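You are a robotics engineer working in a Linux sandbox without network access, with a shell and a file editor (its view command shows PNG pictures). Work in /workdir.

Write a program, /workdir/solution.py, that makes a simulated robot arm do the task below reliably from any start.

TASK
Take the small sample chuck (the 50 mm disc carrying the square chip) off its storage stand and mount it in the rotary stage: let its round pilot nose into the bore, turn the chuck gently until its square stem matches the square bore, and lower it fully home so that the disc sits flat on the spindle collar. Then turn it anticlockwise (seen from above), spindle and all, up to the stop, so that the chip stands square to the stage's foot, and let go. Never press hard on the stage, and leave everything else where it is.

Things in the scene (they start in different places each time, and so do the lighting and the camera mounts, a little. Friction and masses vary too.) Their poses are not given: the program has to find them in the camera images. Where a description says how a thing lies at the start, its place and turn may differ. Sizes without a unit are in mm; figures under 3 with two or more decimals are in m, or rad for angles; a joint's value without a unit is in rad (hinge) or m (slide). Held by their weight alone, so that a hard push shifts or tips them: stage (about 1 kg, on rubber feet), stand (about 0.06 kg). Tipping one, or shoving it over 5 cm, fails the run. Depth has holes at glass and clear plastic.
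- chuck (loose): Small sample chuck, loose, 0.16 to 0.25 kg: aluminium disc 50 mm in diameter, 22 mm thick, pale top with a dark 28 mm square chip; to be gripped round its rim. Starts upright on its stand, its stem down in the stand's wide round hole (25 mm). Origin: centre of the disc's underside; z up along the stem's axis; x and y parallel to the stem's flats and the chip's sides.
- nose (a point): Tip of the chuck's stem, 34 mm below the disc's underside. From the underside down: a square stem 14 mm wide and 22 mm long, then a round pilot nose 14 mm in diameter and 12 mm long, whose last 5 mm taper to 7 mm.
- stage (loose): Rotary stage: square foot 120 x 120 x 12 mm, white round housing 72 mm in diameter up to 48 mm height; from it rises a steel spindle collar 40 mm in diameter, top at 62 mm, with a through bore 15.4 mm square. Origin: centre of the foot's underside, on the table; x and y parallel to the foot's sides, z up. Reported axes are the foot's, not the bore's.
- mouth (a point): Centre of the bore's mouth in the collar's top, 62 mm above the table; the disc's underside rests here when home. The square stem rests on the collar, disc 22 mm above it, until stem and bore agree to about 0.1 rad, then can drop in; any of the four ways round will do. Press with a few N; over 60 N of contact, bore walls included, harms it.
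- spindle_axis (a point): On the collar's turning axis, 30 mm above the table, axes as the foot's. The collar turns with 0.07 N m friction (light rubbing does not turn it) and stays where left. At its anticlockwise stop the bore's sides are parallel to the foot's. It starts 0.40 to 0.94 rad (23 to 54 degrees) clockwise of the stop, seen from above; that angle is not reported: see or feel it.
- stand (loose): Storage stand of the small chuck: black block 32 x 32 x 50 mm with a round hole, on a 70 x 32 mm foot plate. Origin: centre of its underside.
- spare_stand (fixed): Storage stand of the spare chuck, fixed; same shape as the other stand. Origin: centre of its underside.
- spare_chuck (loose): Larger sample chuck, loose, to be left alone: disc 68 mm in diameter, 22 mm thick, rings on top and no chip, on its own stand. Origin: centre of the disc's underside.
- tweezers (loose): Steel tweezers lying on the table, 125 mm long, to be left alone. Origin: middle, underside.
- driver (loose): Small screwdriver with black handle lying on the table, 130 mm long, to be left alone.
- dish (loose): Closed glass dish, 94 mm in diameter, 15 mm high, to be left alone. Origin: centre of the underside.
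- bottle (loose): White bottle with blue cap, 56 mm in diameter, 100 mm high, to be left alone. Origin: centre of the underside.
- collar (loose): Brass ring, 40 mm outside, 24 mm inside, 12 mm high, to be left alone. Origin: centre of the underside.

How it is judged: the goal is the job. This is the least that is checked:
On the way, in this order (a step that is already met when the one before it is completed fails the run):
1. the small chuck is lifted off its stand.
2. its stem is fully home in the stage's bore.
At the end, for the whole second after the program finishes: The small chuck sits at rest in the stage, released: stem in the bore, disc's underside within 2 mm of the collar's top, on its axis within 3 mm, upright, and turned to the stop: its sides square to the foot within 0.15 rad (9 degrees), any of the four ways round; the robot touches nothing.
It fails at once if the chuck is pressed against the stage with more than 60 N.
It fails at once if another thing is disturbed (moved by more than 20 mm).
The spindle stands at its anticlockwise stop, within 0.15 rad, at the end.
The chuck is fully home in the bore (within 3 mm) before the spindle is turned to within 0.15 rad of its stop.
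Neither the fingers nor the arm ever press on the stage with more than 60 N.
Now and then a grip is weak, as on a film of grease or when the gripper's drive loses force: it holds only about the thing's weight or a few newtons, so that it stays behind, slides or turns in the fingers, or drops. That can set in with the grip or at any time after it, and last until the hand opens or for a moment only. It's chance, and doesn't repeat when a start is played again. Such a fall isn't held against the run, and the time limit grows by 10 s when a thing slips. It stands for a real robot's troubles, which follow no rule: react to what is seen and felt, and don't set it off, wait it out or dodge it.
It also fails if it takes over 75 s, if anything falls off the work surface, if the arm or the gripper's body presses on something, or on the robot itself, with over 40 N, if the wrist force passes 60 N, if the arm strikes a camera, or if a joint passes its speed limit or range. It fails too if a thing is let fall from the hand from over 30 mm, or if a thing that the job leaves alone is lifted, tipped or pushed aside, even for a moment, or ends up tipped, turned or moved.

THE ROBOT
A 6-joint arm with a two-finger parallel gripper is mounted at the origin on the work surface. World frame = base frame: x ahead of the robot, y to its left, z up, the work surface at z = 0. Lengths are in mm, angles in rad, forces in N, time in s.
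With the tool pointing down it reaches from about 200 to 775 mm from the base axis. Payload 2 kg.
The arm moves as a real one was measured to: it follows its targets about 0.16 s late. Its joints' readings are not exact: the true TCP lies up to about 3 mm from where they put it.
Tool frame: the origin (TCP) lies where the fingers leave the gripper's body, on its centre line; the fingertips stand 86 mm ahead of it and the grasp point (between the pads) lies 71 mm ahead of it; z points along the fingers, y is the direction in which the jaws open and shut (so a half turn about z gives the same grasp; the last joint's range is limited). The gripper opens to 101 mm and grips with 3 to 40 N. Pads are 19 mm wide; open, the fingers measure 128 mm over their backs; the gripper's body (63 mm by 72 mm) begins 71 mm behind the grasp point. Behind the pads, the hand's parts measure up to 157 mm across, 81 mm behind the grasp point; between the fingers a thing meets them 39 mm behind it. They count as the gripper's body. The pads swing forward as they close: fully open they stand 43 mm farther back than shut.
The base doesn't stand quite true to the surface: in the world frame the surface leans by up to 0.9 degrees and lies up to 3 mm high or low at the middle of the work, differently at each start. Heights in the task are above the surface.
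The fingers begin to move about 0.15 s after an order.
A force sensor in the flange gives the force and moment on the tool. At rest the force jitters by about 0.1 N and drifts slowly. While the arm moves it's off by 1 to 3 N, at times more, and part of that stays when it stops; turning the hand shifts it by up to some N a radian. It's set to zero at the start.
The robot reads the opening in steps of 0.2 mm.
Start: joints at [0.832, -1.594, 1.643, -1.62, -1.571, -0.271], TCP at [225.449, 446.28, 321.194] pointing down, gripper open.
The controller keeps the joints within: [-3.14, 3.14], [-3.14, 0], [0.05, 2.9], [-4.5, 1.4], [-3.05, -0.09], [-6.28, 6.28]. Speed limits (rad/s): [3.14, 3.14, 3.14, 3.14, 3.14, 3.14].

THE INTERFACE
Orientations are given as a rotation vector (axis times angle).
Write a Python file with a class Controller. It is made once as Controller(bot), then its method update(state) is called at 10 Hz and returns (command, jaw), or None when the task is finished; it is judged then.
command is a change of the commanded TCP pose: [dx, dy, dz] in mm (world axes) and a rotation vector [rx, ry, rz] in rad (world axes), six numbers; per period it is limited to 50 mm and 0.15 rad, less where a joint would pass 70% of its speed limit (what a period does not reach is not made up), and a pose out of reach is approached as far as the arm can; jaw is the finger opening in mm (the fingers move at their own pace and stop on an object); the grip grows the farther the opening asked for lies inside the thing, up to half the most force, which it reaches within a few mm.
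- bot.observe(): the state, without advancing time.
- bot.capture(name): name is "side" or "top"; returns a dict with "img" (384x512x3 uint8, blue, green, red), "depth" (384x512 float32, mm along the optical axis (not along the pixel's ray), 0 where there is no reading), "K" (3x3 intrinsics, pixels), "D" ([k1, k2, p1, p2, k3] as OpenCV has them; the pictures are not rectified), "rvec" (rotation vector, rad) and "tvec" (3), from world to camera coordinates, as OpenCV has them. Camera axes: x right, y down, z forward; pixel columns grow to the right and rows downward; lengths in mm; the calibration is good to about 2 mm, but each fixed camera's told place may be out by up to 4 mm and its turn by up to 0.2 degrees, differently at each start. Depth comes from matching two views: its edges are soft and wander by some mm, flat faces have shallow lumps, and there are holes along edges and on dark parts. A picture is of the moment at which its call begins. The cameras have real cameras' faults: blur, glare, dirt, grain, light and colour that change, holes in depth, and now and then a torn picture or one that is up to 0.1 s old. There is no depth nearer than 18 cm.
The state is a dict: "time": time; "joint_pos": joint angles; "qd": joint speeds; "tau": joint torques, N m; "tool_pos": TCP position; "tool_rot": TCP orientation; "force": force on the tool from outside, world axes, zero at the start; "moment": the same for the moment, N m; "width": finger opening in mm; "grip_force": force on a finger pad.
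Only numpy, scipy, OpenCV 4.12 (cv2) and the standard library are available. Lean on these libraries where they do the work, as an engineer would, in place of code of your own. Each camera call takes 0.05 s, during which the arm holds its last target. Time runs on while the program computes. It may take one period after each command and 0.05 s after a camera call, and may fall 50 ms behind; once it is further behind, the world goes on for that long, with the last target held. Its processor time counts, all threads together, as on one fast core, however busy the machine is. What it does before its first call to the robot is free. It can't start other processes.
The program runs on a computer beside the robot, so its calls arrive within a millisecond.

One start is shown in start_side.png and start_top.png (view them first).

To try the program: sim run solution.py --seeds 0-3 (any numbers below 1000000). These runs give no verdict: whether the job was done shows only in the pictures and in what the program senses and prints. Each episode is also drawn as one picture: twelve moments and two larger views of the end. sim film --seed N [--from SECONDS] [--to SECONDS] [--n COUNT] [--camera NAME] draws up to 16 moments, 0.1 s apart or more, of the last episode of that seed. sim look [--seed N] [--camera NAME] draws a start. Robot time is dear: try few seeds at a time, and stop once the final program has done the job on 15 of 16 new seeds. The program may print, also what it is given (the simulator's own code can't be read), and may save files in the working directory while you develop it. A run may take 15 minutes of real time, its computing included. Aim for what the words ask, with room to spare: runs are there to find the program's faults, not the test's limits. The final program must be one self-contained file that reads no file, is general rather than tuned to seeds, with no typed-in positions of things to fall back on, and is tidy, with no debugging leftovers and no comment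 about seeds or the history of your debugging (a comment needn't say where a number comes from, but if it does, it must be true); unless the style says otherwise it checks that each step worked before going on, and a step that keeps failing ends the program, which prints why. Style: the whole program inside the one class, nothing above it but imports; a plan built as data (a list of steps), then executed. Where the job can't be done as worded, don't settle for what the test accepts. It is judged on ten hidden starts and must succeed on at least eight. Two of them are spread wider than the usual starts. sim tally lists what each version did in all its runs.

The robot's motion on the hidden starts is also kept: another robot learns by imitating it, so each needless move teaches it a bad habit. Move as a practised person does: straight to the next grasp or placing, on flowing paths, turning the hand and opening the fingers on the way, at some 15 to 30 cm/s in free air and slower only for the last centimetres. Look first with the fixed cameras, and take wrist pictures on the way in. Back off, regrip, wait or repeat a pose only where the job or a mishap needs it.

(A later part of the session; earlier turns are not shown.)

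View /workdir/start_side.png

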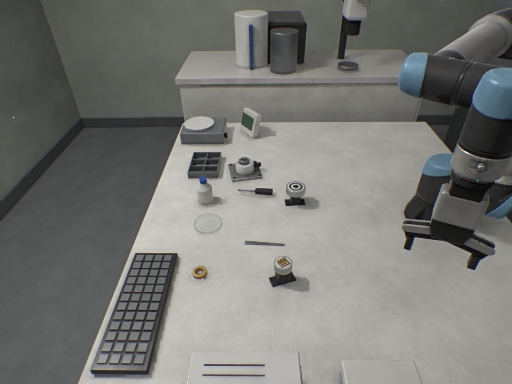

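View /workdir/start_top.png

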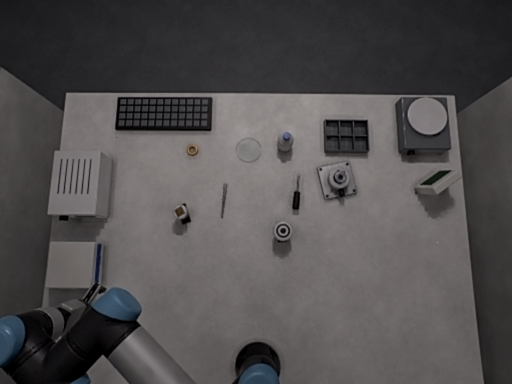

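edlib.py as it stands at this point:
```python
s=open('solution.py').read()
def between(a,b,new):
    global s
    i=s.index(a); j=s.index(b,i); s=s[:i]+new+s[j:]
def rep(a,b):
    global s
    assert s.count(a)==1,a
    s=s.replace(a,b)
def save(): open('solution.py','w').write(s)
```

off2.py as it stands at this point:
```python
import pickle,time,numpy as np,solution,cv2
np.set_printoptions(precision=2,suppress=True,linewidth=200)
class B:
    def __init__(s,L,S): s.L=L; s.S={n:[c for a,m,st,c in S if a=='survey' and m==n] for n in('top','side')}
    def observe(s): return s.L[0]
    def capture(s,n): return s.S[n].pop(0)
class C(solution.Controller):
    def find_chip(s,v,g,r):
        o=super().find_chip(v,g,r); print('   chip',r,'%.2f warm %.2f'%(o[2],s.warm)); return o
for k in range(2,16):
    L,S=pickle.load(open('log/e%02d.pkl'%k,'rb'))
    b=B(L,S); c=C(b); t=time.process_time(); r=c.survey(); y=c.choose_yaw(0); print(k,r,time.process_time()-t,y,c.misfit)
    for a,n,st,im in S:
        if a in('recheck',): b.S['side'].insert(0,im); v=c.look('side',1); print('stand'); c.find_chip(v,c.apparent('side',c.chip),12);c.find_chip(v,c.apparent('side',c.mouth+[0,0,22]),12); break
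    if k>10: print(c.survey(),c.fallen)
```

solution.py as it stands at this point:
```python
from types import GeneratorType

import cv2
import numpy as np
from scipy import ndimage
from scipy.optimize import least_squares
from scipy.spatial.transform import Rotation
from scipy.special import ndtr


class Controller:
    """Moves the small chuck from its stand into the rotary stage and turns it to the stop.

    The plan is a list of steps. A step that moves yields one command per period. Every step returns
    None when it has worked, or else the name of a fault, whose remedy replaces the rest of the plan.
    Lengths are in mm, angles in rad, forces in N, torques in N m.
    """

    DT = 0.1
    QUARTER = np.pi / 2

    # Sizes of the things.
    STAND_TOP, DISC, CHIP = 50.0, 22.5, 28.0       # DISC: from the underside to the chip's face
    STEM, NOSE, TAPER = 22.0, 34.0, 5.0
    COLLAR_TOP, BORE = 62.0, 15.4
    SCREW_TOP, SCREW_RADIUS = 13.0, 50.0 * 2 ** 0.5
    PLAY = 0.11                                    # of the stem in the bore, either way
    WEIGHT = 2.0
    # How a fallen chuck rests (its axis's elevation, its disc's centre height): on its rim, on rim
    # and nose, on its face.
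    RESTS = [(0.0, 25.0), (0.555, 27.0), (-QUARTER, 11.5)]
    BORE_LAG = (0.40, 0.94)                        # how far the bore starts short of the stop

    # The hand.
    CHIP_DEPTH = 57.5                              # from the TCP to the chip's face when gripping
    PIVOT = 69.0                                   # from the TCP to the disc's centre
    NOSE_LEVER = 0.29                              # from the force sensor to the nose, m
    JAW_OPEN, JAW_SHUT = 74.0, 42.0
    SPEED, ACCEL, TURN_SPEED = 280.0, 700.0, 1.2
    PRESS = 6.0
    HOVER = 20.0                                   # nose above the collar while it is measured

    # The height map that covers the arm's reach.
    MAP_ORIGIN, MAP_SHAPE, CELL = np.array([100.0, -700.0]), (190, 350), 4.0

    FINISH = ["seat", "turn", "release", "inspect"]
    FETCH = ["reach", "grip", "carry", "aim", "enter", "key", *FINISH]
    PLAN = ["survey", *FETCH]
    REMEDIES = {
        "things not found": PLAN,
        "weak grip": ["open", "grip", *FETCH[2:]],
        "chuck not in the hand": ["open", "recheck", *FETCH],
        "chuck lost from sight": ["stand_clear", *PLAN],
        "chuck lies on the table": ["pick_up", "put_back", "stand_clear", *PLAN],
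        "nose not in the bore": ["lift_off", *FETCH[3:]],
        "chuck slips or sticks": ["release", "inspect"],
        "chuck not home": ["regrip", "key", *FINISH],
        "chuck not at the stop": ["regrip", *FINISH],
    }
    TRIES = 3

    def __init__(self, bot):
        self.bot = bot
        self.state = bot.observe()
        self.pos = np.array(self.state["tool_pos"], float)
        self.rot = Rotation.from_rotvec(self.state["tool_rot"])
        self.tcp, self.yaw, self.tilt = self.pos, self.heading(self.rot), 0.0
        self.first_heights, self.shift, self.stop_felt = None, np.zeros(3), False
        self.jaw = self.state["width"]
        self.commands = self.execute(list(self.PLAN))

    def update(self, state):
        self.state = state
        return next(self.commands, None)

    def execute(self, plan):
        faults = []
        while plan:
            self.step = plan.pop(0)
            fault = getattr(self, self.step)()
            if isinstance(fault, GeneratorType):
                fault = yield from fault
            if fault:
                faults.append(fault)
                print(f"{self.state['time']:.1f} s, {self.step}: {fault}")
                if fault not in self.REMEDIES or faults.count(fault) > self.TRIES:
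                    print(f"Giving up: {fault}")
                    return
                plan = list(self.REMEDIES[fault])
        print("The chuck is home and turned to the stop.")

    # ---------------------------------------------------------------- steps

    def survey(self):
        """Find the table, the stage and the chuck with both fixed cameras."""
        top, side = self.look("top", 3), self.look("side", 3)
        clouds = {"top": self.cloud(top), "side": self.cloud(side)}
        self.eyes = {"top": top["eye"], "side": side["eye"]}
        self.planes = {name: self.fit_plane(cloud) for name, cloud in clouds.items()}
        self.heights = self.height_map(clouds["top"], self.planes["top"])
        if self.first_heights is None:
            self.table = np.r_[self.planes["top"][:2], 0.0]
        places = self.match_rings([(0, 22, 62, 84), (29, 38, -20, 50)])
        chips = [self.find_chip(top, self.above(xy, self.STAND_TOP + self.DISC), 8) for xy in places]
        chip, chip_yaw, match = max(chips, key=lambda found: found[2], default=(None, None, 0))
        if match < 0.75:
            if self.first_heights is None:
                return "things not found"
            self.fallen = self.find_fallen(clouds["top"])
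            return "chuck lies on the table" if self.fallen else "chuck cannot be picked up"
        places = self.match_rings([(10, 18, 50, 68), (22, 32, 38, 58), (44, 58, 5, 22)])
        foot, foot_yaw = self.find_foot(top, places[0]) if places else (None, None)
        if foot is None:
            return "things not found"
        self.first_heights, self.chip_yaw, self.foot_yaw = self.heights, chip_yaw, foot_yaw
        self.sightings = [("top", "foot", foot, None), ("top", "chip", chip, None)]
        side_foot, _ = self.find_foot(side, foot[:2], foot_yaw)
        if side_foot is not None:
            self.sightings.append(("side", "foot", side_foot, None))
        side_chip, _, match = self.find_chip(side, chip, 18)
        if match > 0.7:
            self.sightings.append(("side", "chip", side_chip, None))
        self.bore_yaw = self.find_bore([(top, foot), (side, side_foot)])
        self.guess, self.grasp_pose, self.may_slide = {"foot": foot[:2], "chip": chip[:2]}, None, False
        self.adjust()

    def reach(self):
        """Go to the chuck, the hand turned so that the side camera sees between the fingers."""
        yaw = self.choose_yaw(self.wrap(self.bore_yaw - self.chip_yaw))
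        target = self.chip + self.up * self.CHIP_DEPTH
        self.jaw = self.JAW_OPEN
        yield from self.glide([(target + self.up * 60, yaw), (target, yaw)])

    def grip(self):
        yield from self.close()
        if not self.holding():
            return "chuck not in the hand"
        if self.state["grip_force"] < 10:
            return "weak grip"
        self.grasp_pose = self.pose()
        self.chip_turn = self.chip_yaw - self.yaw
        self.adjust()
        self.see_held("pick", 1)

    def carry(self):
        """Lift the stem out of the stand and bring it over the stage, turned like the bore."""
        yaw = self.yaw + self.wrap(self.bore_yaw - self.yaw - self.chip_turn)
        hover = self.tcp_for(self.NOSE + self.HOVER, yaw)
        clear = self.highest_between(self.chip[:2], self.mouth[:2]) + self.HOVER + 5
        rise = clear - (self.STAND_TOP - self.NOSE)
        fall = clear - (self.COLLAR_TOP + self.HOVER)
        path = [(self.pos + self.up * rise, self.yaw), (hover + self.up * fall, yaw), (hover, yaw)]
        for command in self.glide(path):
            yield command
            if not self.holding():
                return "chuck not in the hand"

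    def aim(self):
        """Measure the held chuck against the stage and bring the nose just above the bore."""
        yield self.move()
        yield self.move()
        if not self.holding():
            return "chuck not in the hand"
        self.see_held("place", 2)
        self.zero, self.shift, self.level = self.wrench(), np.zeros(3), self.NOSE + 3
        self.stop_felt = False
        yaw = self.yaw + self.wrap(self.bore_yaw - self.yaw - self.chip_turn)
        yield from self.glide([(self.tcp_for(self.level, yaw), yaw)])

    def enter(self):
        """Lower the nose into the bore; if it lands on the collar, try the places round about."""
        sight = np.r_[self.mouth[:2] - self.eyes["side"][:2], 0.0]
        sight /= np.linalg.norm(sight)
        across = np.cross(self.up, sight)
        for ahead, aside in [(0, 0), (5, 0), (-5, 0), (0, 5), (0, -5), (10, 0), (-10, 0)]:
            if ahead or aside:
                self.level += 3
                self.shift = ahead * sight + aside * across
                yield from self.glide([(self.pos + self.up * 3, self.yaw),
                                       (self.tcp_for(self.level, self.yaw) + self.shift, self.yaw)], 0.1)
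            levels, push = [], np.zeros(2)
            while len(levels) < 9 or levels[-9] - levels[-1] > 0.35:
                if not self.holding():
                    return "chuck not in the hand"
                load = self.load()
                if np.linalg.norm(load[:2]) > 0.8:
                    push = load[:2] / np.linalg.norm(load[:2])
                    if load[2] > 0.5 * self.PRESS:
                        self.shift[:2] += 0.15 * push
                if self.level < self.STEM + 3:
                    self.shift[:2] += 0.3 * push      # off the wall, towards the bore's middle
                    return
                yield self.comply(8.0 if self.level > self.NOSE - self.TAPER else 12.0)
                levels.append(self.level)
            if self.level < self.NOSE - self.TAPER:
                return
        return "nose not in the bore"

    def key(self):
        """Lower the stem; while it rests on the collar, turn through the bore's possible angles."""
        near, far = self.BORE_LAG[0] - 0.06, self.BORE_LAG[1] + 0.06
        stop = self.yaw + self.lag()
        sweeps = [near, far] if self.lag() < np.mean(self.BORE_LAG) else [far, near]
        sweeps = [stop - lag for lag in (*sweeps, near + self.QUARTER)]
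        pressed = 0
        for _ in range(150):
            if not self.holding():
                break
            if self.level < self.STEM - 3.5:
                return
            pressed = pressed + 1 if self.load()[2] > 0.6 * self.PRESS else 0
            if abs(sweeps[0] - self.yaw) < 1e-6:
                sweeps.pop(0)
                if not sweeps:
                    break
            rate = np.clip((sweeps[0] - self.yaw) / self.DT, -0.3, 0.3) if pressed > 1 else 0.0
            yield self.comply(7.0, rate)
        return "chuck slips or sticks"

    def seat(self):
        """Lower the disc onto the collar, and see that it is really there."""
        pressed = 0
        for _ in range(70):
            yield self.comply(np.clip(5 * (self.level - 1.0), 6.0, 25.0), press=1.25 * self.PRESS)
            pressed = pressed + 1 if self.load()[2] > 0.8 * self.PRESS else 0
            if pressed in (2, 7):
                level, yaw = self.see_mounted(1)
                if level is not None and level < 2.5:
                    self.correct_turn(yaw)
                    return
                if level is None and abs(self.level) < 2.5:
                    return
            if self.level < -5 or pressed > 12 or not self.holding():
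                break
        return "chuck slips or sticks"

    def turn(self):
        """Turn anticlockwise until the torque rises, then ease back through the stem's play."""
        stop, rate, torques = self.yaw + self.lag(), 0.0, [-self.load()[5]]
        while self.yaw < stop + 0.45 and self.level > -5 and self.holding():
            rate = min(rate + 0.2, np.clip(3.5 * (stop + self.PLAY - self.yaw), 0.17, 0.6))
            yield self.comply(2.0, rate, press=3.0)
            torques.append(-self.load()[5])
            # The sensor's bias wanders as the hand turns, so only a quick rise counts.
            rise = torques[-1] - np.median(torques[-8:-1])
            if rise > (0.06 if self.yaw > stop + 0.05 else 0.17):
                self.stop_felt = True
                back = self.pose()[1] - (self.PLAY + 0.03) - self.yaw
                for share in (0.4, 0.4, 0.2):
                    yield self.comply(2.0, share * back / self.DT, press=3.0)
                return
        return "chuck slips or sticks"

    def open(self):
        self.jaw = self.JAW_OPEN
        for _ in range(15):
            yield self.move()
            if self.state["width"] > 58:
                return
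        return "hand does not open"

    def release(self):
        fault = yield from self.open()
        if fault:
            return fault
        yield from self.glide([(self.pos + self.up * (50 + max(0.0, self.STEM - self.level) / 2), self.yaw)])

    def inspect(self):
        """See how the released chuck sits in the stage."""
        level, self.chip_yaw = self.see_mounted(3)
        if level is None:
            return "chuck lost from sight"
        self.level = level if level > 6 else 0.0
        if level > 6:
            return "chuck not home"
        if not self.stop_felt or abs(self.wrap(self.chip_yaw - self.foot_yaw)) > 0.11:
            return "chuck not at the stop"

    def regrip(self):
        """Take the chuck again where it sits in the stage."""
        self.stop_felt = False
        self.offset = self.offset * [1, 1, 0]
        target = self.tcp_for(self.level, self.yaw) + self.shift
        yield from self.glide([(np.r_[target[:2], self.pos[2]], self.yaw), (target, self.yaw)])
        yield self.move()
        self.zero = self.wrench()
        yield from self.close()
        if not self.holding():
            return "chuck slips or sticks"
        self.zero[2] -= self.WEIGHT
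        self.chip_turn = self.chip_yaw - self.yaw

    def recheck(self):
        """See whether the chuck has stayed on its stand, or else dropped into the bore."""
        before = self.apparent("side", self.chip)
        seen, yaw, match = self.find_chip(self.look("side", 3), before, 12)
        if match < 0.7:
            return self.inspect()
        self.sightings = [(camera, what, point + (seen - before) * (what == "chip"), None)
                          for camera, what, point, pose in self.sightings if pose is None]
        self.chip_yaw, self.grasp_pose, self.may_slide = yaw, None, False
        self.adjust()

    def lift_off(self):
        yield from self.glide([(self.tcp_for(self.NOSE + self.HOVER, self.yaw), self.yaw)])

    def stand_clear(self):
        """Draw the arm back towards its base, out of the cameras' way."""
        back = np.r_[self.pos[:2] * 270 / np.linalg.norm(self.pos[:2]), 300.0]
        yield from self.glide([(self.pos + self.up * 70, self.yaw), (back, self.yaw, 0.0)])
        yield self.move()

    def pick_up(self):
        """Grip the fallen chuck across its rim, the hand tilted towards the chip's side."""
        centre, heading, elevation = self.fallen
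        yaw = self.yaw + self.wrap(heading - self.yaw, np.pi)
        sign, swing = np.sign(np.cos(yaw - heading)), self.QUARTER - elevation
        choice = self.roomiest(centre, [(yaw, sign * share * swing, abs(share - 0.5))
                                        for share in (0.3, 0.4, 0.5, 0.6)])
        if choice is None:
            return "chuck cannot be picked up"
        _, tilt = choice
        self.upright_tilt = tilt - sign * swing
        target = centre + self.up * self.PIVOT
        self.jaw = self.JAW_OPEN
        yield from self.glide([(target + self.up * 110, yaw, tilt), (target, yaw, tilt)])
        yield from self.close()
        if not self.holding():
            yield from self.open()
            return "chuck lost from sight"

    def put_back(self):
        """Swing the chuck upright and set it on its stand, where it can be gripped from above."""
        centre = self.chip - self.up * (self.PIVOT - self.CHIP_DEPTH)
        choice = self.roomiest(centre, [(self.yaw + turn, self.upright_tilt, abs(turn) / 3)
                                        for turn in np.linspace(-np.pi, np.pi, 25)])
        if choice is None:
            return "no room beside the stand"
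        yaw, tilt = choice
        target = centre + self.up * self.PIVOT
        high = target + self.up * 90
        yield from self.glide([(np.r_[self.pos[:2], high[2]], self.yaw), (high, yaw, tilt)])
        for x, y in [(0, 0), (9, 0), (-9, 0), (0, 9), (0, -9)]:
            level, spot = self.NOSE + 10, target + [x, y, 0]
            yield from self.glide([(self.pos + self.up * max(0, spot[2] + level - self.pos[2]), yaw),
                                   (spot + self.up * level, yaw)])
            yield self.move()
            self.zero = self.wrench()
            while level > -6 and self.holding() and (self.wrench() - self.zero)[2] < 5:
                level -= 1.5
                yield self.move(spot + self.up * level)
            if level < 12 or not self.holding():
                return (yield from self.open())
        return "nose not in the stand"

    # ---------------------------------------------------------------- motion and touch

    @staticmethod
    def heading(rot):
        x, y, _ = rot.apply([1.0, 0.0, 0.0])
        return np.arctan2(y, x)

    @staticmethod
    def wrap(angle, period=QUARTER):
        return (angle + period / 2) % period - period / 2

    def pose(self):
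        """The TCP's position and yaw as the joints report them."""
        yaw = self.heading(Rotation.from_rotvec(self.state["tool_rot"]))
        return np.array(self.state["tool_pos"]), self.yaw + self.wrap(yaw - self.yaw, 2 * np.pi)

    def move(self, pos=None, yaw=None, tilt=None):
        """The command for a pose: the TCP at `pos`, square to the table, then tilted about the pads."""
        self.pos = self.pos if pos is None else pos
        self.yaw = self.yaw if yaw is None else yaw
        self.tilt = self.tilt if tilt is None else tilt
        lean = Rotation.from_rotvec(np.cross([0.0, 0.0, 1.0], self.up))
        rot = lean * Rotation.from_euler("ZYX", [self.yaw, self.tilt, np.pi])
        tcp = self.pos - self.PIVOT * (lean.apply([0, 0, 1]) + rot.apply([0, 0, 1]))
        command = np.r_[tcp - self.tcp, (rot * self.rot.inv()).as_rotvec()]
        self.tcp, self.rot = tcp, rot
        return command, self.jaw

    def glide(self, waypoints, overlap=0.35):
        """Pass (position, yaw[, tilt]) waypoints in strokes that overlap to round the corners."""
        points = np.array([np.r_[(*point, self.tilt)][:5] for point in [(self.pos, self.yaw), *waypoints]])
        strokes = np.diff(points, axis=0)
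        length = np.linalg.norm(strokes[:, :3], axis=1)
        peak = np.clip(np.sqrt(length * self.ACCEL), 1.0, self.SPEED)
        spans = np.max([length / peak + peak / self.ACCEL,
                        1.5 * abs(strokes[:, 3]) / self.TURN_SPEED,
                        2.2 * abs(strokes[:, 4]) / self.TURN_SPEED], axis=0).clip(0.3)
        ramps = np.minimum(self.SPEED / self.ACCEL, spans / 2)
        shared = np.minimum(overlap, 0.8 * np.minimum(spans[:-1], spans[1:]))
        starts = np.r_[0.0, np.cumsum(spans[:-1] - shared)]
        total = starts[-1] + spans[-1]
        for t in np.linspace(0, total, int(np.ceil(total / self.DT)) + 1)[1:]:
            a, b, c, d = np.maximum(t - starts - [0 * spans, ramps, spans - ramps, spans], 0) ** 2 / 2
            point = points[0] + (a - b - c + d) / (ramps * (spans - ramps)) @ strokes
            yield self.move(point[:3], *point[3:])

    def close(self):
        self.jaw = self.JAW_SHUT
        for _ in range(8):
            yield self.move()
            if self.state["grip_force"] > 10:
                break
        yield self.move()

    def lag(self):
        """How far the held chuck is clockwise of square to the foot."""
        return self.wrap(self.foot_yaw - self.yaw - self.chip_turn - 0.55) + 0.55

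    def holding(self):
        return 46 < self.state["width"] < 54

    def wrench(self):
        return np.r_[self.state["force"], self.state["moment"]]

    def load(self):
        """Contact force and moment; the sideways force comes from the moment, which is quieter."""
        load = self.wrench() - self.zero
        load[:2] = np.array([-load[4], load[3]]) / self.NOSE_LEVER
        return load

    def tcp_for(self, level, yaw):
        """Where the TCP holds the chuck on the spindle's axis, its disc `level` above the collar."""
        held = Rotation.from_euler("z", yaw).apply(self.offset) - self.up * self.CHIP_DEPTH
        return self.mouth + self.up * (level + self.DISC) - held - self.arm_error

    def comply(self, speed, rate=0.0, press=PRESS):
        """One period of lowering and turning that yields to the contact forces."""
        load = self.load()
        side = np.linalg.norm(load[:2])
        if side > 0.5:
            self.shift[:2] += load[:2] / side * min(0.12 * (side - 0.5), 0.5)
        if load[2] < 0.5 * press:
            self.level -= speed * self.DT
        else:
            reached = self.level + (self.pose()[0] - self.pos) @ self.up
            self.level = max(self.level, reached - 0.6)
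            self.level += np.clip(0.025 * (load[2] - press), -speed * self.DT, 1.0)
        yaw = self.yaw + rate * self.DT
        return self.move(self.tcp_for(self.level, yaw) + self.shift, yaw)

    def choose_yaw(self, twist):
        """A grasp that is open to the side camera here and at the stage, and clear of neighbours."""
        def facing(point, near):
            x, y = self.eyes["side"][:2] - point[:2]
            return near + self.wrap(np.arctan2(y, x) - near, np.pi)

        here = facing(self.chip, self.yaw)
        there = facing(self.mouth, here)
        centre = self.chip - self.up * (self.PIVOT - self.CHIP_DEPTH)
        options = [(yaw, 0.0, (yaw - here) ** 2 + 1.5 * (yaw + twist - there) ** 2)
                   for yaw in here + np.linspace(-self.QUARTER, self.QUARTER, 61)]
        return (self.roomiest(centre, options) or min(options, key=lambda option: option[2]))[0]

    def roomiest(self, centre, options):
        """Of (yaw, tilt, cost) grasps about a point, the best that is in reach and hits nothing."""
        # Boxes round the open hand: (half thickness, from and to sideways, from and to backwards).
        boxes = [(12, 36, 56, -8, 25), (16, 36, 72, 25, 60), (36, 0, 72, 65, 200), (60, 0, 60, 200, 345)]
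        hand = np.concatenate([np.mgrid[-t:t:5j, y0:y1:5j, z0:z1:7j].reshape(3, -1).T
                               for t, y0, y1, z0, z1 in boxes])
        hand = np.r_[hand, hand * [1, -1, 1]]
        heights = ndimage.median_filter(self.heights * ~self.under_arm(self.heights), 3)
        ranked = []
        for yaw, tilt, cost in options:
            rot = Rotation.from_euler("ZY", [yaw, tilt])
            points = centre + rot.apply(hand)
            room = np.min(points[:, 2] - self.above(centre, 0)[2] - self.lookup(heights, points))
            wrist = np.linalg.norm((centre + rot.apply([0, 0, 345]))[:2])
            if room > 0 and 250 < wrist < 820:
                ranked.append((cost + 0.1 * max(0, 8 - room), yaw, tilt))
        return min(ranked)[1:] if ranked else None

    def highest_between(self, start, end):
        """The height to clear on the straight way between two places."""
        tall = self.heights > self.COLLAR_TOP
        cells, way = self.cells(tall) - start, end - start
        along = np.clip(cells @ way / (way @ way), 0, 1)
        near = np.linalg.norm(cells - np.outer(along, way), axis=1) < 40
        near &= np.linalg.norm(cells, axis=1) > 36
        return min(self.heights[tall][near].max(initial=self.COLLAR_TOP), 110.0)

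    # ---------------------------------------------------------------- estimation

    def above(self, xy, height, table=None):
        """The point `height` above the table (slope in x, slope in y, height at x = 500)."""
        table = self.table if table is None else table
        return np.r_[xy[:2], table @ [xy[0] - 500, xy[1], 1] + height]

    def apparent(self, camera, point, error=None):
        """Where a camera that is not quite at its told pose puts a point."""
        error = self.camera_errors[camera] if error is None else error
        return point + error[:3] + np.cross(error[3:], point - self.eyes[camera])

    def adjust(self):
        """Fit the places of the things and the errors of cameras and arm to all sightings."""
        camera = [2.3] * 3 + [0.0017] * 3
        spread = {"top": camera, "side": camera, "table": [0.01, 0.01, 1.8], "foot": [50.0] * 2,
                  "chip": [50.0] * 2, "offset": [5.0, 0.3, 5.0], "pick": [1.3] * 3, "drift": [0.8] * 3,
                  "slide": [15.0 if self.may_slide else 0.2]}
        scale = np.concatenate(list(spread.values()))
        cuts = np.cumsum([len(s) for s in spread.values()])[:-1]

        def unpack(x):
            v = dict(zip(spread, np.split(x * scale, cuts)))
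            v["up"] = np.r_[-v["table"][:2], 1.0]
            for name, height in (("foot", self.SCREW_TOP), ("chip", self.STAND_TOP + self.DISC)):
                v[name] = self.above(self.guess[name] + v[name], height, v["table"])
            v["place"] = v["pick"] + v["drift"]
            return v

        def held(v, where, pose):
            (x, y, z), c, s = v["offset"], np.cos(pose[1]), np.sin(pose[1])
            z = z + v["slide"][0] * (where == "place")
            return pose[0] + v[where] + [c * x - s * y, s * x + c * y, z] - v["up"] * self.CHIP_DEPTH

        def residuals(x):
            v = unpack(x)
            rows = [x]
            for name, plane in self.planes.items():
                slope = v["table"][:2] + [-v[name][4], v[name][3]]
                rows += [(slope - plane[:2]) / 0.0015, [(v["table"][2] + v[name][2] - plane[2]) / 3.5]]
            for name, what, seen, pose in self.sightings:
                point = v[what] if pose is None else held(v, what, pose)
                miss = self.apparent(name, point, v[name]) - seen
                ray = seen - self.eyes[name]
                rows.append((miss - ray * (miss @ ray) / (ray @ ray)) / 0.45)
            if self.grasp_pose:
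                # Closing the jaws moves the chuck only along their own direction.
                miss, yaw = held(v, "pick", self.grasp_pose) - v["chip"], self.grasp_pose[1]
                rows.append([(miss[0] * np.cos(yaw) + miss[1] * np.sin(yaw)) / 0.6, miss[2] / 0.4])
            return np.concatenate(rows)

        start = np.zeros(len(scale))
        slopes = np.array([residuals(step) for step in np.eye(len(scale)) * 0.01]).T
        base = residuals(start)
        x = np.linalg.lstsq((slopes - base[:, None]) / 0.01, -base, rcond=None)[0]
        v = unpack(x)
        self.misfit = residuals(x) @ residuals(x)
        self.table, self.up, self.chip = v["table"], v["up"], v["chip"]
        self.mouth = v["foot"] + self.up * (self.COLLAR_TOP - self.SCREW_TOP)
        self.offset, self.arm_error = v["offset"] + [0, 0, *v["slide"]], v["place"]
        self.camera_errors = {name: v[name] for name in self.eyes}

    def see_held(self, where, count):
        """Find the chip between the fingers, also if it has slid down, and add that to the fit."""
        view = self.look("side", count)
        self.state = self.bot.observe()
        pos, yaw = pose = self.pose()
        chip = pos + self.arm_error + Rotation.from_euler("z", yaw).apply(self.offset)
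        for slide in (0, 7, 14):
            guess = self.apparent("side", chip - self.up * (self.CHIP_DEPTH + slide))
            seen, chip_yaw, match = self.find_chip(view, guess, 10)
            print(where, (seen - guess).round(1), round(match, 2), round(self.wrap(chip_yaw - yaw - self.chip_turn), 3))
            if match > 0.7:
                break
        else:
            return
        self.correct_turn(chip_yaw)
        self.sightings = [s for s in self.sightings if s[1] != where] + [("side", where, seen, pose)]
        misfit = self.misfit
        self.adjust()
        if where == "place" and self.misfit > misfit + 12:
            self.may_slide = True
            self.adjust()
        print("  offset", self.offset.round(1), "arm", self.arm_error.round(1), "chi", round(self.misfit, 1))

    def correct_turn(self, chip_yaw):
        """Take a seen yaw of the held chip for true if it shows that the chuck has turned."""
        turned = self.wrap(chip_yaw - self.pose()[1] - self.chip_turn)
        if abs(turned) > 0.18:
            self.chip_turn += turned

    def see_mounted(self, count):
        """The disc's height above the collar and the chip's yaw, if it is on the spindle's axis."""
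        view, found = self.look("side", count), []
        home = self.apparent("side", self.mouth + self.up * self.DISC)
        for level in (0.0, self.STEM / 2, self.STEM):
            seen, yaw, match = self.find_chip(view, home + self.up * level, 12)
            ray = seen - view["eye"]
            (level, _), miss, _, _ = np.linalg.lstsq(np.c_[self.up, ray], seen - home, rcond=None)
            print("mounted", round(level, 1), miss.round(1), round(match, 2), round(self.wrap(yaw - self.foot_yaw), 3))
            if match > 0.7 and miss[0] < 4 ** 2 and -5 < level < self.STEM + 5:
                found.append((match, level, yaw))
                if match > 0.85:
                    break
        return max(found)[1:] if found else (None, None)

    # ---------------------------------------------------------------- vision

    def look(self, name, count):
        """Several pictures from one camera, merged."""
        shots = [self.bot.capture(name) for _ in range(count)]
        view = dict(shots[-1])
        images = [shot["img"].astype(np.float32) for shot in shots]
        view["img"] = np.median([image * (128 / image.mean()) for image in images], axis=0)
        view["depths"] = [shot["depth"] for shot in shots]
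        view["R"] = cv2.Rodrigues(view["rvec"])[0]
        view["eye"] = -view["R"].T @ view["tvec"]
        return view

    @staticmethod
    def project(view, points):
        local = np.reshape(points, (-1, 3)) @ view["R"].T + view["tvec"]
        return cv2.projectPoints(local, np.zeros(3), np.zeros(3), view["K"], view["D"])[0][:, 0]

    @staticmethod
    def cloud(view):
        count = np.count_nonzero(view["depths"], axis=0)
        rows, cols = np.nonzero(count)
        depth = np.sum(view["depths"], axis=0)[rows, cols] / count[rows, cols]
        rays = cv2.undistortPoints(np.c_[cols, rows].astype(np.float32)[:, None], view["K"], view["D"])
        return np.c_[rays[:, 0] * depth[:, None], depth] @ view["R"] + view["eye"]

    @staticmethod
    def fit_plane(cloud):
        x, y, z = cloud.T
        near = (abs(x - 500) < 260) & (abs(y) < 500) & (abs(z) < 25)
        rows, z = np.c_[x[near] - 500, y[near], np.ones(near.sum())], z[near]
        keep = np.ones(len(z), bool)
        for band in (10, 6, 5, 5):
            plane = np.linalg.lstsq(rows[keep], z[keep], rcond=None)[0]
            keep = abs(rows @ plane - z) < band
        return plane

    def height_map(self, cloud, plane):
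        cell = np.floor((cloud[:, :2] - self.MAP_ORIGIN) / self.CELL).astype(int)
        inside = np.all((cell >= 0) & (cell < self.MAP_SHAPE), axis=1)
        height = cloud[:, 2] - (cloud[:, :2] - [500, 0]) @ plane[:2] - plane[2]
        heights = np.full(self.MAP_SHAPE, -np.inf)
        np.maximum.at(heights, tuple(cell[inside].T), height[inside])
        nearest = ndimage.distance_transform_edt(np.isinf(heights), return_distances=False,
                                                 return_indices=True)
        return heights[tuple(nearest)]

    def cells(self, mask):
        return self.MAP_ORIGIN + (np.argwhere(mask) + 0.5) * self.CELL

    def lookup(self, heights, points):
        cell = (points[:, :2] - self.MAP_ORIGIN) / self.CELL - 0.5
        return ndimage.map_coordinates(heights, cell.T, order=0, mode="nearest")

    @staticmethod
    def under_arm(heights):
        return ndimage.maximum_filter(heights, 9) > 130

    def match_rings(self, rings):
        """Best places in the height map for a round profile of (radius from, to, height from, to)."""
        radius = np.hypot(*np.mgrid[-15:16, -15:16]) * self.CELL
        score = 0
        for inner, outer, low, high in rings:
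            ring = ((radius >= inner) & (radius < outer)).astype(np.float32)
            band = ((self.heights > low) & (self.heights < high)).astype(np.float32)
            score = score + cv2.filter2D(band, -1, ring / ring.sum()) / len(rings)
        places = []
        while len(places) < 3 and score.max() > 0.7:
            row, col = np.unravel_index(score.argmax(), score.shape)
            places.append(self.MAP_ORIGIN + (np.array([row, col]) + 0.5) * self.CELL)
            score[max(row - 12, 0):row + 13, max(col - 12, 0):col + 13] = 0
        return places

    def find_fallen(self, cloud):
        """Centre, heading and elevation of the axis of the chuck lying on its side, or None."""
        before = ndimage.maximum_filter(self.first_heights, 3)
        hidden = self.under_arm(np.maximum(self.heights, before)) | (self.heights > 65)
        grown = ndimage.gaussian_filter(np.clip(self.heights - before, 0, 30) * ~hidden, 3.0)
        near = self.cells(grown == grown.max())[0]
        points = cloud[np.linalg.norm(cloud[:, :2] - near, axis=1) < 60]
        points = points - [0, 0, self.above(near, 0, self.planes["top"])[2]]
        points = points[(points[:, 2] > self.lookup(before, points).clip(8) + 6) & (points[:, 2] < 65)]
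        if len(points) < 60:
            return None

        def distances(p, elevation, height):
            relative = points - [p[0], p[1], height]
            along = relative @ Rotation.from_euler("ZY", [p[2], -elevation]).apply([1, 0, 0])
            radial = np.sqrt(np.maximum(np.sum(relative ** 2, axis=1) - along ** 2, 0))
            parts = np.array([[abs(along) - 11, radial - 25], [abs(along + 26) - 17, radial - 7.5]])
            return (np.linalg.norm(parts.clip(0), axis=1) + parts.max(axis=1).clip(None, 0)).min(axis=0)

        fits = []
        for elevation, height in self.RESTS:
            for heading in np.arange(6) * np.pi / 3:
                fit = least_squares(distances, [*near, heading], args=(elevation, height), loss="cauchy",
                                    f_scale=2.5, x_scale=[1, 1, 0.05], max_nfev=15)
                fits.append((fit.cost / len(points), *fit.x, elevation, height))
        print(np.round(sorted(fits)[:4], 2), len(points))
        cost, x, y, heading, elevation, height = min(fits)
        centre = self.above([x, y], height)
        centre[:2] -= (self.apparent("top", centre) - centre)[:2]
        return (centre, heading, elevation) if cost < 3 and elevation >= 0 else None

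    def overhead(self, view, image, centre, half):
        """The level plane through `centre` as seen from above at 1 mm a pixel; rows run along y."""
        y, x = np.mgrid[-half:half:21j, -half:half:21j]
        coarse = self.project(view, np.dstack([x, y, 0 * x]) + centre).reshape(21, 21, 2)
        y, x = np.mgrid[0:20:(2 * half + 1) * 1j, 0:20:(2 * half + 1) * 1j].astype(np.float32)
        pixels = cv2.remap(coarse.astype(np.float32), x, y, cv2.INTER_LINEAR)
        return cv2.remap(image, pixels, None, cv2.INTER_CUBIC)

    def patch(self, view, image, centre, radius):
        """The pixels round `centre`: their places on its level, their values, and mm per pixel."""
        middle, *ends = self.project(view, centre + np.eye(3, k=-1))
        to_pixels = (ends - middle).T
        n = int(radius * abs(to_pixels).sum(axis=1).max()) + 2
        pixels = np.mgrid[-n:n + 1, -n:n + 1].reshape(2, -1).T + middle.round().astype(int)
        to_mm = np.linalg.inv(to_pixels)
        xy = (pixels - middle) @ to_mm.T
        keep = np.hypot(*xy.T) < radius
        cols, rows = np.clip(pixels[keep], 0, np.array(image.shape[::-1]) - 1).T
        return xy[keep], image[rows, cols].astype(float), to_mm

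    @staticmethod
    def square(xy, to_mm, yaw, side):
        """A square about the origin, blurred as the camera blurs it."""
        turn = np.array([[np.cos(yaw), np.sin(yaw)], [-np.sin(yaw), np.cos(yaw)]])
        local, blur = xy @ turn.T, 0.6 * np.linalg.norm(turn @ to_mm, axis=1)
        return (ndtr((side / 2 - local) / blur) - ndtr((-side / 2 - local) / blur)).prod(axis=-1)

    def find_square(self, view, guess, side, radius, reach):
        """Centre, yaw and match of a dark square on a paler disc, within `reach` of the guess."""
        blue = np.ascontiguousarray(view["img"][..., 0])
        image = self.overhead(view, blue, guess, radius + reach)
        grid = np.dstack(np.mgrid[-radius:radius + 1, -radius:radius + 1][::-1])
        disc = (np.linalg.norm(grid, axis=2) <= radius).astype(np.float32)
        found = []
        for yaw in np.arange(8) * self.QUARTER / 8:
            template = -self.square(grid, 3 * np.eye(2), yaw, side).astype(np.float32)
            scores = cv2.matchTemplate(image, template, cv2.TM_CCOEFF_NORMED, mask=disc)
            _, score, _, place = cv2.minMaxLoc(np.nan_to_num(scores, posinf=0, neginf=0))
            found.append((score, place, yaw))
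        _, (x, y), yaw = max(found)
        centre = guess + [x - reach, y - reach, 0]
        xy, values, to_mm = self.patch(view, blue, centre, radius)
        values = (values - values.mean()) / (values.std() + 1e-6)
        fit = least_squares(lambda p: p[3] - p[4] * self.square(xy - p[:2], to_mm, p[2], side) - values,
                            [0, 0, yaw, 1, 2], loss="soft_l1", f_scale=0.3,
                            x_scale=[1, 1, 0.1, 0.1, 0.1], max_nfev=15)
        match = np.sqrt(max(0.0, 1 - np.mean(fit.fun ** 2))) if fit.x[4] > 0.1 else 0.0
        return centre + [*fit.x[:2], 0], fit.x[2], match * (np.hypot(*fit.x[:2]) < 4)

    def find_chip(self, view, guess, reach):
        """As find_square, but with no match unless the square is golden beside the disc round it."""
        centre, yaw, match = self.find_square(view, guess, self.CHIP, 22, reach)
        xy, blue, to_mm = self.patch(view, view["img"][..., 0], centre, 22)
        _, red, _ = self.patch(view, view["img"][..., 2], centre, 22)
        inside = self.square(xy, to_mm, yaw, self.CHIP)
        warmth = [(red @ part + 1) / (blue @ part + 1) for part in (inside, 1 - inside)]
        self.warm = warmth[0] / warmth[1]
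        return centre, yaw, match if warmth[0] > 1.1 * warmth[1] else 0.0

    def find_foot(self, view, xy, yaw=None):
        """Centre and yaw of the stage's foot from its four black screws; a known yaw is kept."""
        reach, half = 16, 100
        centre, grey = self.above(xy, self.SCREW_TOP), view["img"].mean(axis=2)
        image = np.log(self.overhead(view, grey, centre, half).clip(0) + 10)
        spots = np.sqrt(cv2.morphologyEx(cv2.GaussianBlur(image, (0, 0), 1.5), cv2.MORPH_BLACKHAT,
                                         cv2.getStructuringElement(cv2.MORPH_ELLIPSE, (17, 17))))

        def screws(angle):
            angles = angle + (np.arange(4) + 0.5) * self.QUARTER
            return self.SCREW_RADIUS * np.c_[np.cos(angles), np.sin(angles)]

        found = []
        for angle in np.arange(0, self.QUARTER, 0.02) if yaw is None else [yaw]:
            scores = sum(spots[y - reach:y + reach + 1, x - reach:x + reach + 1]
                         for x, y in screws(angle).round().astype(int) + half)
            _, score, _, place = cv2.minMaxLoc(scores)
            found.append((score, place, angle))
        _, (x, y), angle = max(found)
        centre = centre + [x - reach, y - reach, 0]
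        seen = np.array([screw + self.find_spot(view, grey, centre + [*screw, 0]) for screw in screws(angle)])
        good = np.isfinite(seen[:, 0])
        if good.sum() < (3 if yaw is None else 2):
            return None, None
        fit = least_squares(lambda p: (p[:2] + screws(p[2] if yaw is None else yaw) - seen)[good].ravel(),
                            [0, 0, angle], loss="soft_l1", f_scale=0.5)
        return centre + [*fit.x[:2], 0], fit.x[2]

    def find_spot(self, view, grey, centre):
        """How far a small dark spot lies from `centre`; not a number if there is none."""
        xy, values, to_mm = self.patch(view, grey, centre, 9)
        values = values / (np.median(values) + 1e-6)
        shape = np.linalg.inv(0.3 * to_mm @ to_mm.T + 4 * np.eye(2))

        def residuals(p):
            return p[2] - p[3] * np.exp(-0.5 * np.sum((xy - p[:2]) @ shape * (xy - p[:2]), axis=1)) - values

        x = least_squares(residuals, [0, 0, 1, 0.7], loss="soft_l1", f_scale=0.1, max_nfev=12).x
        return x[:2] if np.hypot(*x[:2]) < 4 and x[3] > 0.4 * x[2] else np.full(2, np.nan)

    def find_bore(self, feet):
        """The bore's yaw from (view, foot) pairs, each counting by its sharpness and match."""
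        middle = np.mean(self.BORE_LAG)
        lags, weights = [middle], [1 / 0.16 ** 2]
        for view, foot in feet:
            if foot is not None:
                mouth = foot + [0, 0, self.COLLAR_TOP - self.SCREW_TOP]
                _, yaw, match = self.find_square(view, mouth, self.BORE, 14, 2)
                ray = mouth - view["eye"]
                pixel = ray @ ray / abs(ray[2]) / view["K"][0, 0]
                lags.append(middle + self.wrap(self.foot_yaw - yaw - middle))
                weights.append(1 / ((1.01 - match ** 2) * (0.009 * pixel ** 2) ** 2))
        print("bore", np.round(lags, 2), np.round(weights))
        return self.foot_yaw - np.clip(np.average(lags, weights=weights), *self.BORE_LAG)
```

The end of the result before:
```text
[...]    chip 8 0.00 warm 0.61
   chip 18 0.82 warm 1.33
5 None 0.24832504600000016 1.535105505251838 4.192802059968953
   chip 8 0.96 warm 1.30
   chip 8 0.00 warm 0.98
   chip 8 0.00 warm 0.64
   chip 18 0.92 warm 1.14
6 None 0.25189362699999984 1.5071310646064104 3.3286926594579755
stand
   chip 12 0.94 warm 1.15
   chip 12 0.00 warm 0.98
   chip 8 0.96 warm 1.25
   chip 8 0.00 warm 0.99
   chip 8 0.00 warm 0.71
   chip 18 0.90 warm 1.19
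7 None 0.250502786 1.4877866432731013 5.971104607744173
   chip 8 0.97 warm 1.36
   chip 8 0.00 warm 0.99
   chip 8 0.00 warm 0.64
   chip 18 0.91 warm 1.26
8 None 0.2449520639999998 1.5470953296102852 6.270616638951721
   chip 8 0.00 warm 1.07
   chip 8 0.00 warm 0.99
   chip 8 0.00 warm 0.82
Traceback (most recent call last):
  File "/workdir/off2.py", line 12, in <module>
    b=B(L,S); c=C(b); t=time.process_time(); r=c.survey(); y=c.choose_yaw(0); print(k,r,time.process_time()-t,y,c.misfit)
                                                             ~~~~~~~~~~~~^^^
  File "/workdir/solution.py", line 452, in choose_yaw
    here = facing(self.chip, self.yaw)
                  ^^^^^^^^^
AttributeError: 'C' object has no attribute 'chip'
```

```bash
cd /workdir; cat > ed.py <<'E'
from edlib import *
between('        xy, blue, to_mm = self.patch','    def find_foot','''        contrast = []
        for channel in (0, 2):
            xy, values, to_mm = self.patch(view, view["img"][..., channel], centre, 22)
            slope, pale = np.polyfit(self.square(xy, to_mm, yaw, self.CHIP), values, 1)
            contrast.append(-slope / (pale + 1))
        blue, red = contrast
        self.warm = red / blue; self.m = match
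        return centre, yaw, match if red < 0.9 * blue else 0.0

''')
rep('As find_square, but with no match unless the square is golden beside the disc round it.','As find_square, but only a golden square matches: one that is less dark in red than in blue.')
rep('''chips = [self.find_chip(top, self.above(xy, self.STAND_TOP + self.DISC), 8) for xy in places]''','''chips = [self.find_square(top, self.above(xy, self.STAND_TOP + self.DISC), self.CHIP, 22, 8)
                 for xy in places]''')
save()
E
python3 ed.py; python3 - <<'E'
s=open('off2.py').read()
s=s.replace("print('   chip',r,'%.2f warm %.2f'%(o[2],s.warm)); return o","print('[%.2f w%.2f]'%(s.m,s.warm),end=' '); return o\n    def find_square(s,v,g,a,b,r):\n        o=super().find_square(v,g,a,b,r)\n        if r==8: print('t%.2f'%o[2],end=' ')\n        return o\n    def match_rings(s,r):\n        o=super().match_rings(r); print(len(o),end=' '); return o")
s=s.replace("if k>10:","for a,n,st,im in S:\n        if a in('grip','aim','seat'): b.S['side'].insert(0,im); v=c.look('side',1); c.find_chip(v,c.apparent('side',st['tool_pos']-[0,0,57.5]),10)\n    print()\n    if k>10:")
open('off2.py','w').write(s)
s=open('solution.py').read()
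E
OMP_NUM_THREADS=1 python3 off2.py | sed 's/bore.*//'
```

```text
3 t0.97 t0.31 t0.00 1 [0.94 w0.73] 
2 None 0.254865088 1.4842565411857227 7.141204029874792
[0.94 w0.72] [0.87 w0.54] [0.87 w0.54] [0.88 w0.59] 
3 t0.95 t0.39 t0.00 1 [0.92 w0.63] 
3 None 0.2422138330000001 1.5780793416352699 3.336401915688876
[0.89 w0.59] [0.90 w0.68] [0.84 w0.65] [0.93 w0.71] 
3 t0.98 t0.34 t0.76 1 [0.90 w0.54] 
4 None 0.238617022 1.5897838122257641 4.5990585088371425
[0.85 w0.50] [0.85 w0.37] [0.88 w0.35] [0.85 w0.44] 
3 t0.96 t0.34 t0.76 1 [0.82 w0.49] 
5 None 0.23705979099999985 1.535105505251838 4.192802059968953
[0.85 w0.52] [0.87 w0.58] [0.88 w0.57] [0.92 w0.55] 
3 t0.96 t0.36 t0.00 1 [0.92 w0.76] 
6 None 0.24123651300000004 1.5071310646064104 3.3286926594579755
stand
[0.94 w0.70] [0.00 w1.14] [0.90 w0.70] [0.89 w0.77] [0.85 w0.41] [0.89 w0.49] [0.84 w0.46] 
3 t0.96 t0.35 t0.82 1 [0.90 w0.77] 
7 None 0.24113388199999997 1.4877866432731013 5.971104607744173
[0.91 w0.77] [0.87 w0.74] [0.87 w0.74] [0.89 w0.75] 
3 t0.97 t0.37 t0.77 1 [0.91 w0.57] 
8 None 0.24088766300000009 1.5470953296102852 6.270616638951721
[0.79 w0.52] [0.91 w0.67] [0.91 w0.67] [0.91 w0.64] 
3 t0.97 t0.32 t0.00 1 [0.92 w0.36] 
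9 None 0.22835057800000014 1.4743765922933472 10.658425892877748
[0.88 w0.54] [0.91 w0.51] [0.91 w0.48] [0.89 w0.48] 
3 t0.97 t0.35 t0.00 1 [0.91 w0.65] 
10 None 0.23524572999999993 1.5376047887564406 4.920190975751054
stand
[0.00 w0.80] [0.00 w1.14] [0.85 w0.63] 
2 t0.95 t0.29 1 [0.89 w0.56] 
11 None 0.22103931499999963 1.6001927481895952 5.034090819148304
stand
[0.00 w0.99] [0.00 w1.12] [0.82 w0.48] 
2 t0.29 t0.00 [[  2.97 569.86 240.61   2.78   0.56  27.  ]
 [  3.12 573.12 237.67   5.75   0.56  27.  ]
 [  3.25 571.13 227.38   4.14   0.    25.  ]
 [  3.28 573.85 230.92   5.11   0.    25.  ]] 147
chuck lies on the table (array([568.97, 239.71,  25.05]), np.float64(2.7776117766714328), 0.555)
3 t0.98 t0.35 t0.00 1 [0.94 w0.78] 
12 None 0.24385413400000022 1.6165731277442819 7.183704860383566
stand
[0.00 w0.01] [0.00 w1.68] [0.73 w0.65] 
2 t0.31 t0.00 [[   1.79  613.86 -280.64    0.35    0.     25.  ]
 [   1.79  613.82 -280.49    0.37    0.     25.  ]
 [   2.99  611.02 -285.3     4.11    0.56   27.  ]
 [   3.01  608.08 -283.44    3.29    0.56   27.  ]] 164
chuck lies on the table (array([ 613.42, -281.81,   28.59]), np.float64(0.3532585696268255), 0.0)
3 t0.92 t0.34 t0.00 1 [0.85 w0.63] 
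13 None 0.2484612049999999 1.4862691158895212 11.569470794363365
stand
[0.38 w0.34] [0.00 w1.04] [0.83 w0.61] 
2 t0.33 t0.00 [[  1.66 517.78  85.98   2.06   0.    25.  ]
 [  2.69 520.14  76.42   4.26   0.56  27.  ]
 [  2.69 520.14  76.42   4.26   0.56  27.  ]
 [  2.91 519.84  77.39   4.5    0.56  27.  ]] 179
chuck lies on the table (array([514.35,  83.51,  25.54]), np.float64(2.0575634858007454), 0.0)
2 t0.95 t0.51 1 [0.92 w0.81] 
14 None 0.2235790359999994 1.5002068183203463 11.128657132170275
stand
[0.00 w0.96] [0.00 w0.72] [0.81 w0.77] 
2 t0.81 t0.51 1 [0.00 w0.87] 
Traceback (most recent call last):
  File "/workdir/off2.py", line 24, in <module>
    if k>10: print(c.survey(),c.fallen)
                              ^^^^^^^^
AttributeError: 'C' object has no attribute 'fallen'
```

```bash
cd /workdir; cat > ed.py <<'E'
from edlib import *
rep('(0, 22, 62, 84)','(0, 20, 65, 84)')
rep('        if match < 0.75:\n            if self.first','        if match < 0.8:\n            if self.first')
rep('cost < 3 and','cost < 2.5 and')
rep('red < 0.9 * blue','red < 0.95 * blue')
save()
E
python3 ed.py; sed -i 's/print(c.survey(),c.fallen)/print(c.survey(),getattr(c,"fallen",0))/' off2.py; OMP_NUM_THREADS=1 python3 off2.py | sed 's/bore.*//' | grep -v '^\[0\|None 0\.\|stand'; cat solution.py dbg.txt drop.txt > dev.py; sim run dev.py --seeds 21-24 | grep -v "offset\|bore \["
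```

```text
3 t0.97 t0.31 t0.00 1 [0.94 w0.73] 
2 t0.95 t0.38 1 [0.92 w0.63] 
2 t0.98 t0.34 1 [0.90 w0.54] 
2 t0.96 t0.28 1 [0.83 w0.49] 
3 t0.96 t0.36 t0.00 1 [0.92 w0.76] 
2 t0.96 t0.35 1 [0.90 w0.77] 
3 t0.97 t0.35 t0.77 1 [0.91 w0.57] 
2 t0.97 t0.32 1 [0.92 w0.36] 
2 t0.97 t0.35 1 [0.91 w0.65] 
2 t0.95 t0.36 1 [0.89 w0.56] 
1 t0.33 [[  2.97 569.86 240.61   2.78   0.56  27.  ]
 [  3.12 573.12 237.67   5.75   0.56  27.  ]
 [  3.25 571.13 227.38   4.14   0.    25.  ]
 [  3.28 573.85 230.92   5.11   0.    25.  ]] 147
chuck cannot be picked up None
3 t0.98 t0.00 t0.33 1 [0.94 w0.78] 
1 t0.31 [[   1.79  613.86 -280.64    0.35    0.     25.  ]
 [   1.79  613.82 -280.49    0.37    0.     25.  ]
 [   2.99  611.02 -285.3     4.11    0.56   27.  ]
 [   3.01  608.08 -283.44    3.29    0.56   27.  ]] 164
chuck lies on the table (array([ 613.42, -281.81,   28.59]), np.float64(0.3532585696268255), 0.0)
2 t0.92 t0.29 1 [0.85 w0.63] 
1 t0.33 [[  1.66 517.78  85.98   2.06   0.    25.  ]
 [  2.69 520.14  76.42   4.26   0.56  27.  ]
 [  2.69 520.14  76.42   4.26   0.56  27.  ]
 [  2.91 519.84  77.39   4.5    0.56  27.  ]] 179
chuck lies on the table (array([514.35,  83.51,  25.54]), np.float64(2.0575634858007454), 0.0)
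2 t0.95 t0.48 1 [0.92 w0.81] 
2 t0.00 t0.81 1 [0.00 w0.87] 
None 0
2 t0.98 t0.32 1 [0.87 w0.61] 
2 t0.37 t0.00 [[    4.4    457.58  -145.42  4955.59    -1.57    11.5 ]
 [    4.4    457.58  -145.42  1237.64    -1.57    11.5 ]
 [    4.4    457.58  -145.42 -3655.06    -1.57    11.5 ]
 [    4.4    457.57  -145.41  -212.18    -1.57    11.5 ]] 145
chuck cannot be picked up None
seed 21: stopped at 10.88 s: the force at the wrist passed 60 N (10.88 s, 0.44 s of it while the program computed)
  peaks (forces smoothed over 0.04 s; joint_speed as a share of its limit): {'wrist_N': 68.35, 'joint_speed': 0.5}
  printed:
    /workdir/log/e19.pkl
    pick [ 1.  -1.3  0. ] 0.83 0.01
    6.1 s, carry: chuck not in the hand
    mounted -18.9 [0.5] 0.0 0.561
    mounted 30.7 [40.7] 0.0 -0.678
    mounted 37.9 [81.7] 0.0 -0.462
    6.4 s, recheck: chuck lost from sight
    [[ 2.1000e+00  5.8631e+02  2.8800e+00  2.8000e-01  0.0000e+00  2.5000e+01]
     [ 2.1300e+00  5.8639e+02  2.0900e+00  3.3000e-01  0.0000e+00  2.5000e+01]
     [ 2.7700e+00  5.7454e+02 -1.8000e-01  2.4200e+00  5.6000e-01  2.7000e+01]
     [ 2.7800e+00  5.7469e+02 -3.9000e-01  2.4700e+00  5.6000e-01  2.7000e+01]] 156
    8.3 s, survey: chuck lies on the table
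seed 22: ran (9.57 s, 0.32 s of it while the program computed)
  peaks (forces smoothed over 0.04 s; joint_speed as a share of its limit): {'wrist_N': 5.64, 'joint_speed': 0.24}
  printed:
    /workdir/log/e18.pkl
    pick [-1.8 -0.3  0. ] 0.83 0.034
    5.0 s, carry: chuck not in the hand
    mounted -20.2 [84.6] 0.0 0.189
    mounted -0.5 [187.6] 0.0 0.002
    mounted -0.8 [189.8] 0.0 0.002
    5.3 s, recheck: chuck lost from sight
    7.8 s, survey: chuck cannot be picked up
    Giving up: chuck cannot be picked up
    shift [0. 0. 0.] level 0
seed 23: ran (23.66 s, 0.41 s of it while the program computed)
  peaks (forces smoothed over 0.04 s; joint_speed as a share of its limit): {'wrist_N': 21.14, 'joint_speed': 0.41}
  printed:
    /workdir/log/e17.pkl
    pick [-0.9  5.7  0. ] 0.73 0.14
    6.0 s, carry: chuck not in the hand
    mounted -4.6 [464.3] 0.0 -0.251
    mounted 9.7 [592.9] 0.0 -0.076
    mounted 12.3 [421.9] 0.0 0.525
    6.3 s, recheck: chuck lost from sight
    [[ 1.5600e+00  6.2452e+02 -2.0974e+02  5.8300e+00  5.6000e-01  2.7000e+01]
     [ 1.5700e+00  6.2470e+02 -2.0983e+02 -3.6000e-01  5.6000e-01  2.7000e+01]
     [ 2.2600e+00  6.2075e+02 -2.0718e+02 -5.1000e-01  0.0000e+00  2.5000e+01]
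     [ 2.2600e+00  6.2081e+02 -2.0704e+02  5.7500e+00  0.0000e+00  2.5000e+01]] 155
    8.8 s, survey: chuck lies on the table
    22.4 s, put_back: nose not in the stand
    Giving up: nose not in the stand
    shift [0. 0. 0.] level 0
seed 24: ran (19.01 s, 0.26 s of it while the program computed)
  peaks (forces smoothed over 0.04 s; joint_speed as a share of its limit): {'wrist_N': 9.99, 'joint_speed': 0.34}
  printed:
    /workdir/log/e16.pkl
    pick [0.6 0.1 0. ] 0.88 0.025
    5.4 s, carry: chuck not in the hand
    pick [ 0.5 -0.3  0. ] 0.87 -0.005
    place [-2.8  0.3  0. ] 0.95 -0.044
    mounted 0.0 [0.] 0.92 0.747
    mounted 0.4 [0.4] 0.85 -0.007
    mounted 0.5 [0.4] 0.86 -0.003
    The chuck is home and turned to the stop.
    shift [0.82186806 0.59999152 0.        ] level 0.0
seed 21 drawn, picture: /workdir/pics/film_35_21.png
seed 22 drawn, picture: /workdir/pics/film_35_22.png
seed 23 drawn, picture: /workdir/pics/film_35_23.png
seed 24 drawn, picture: /workdir/pics/film_35_24.png
4 run
```

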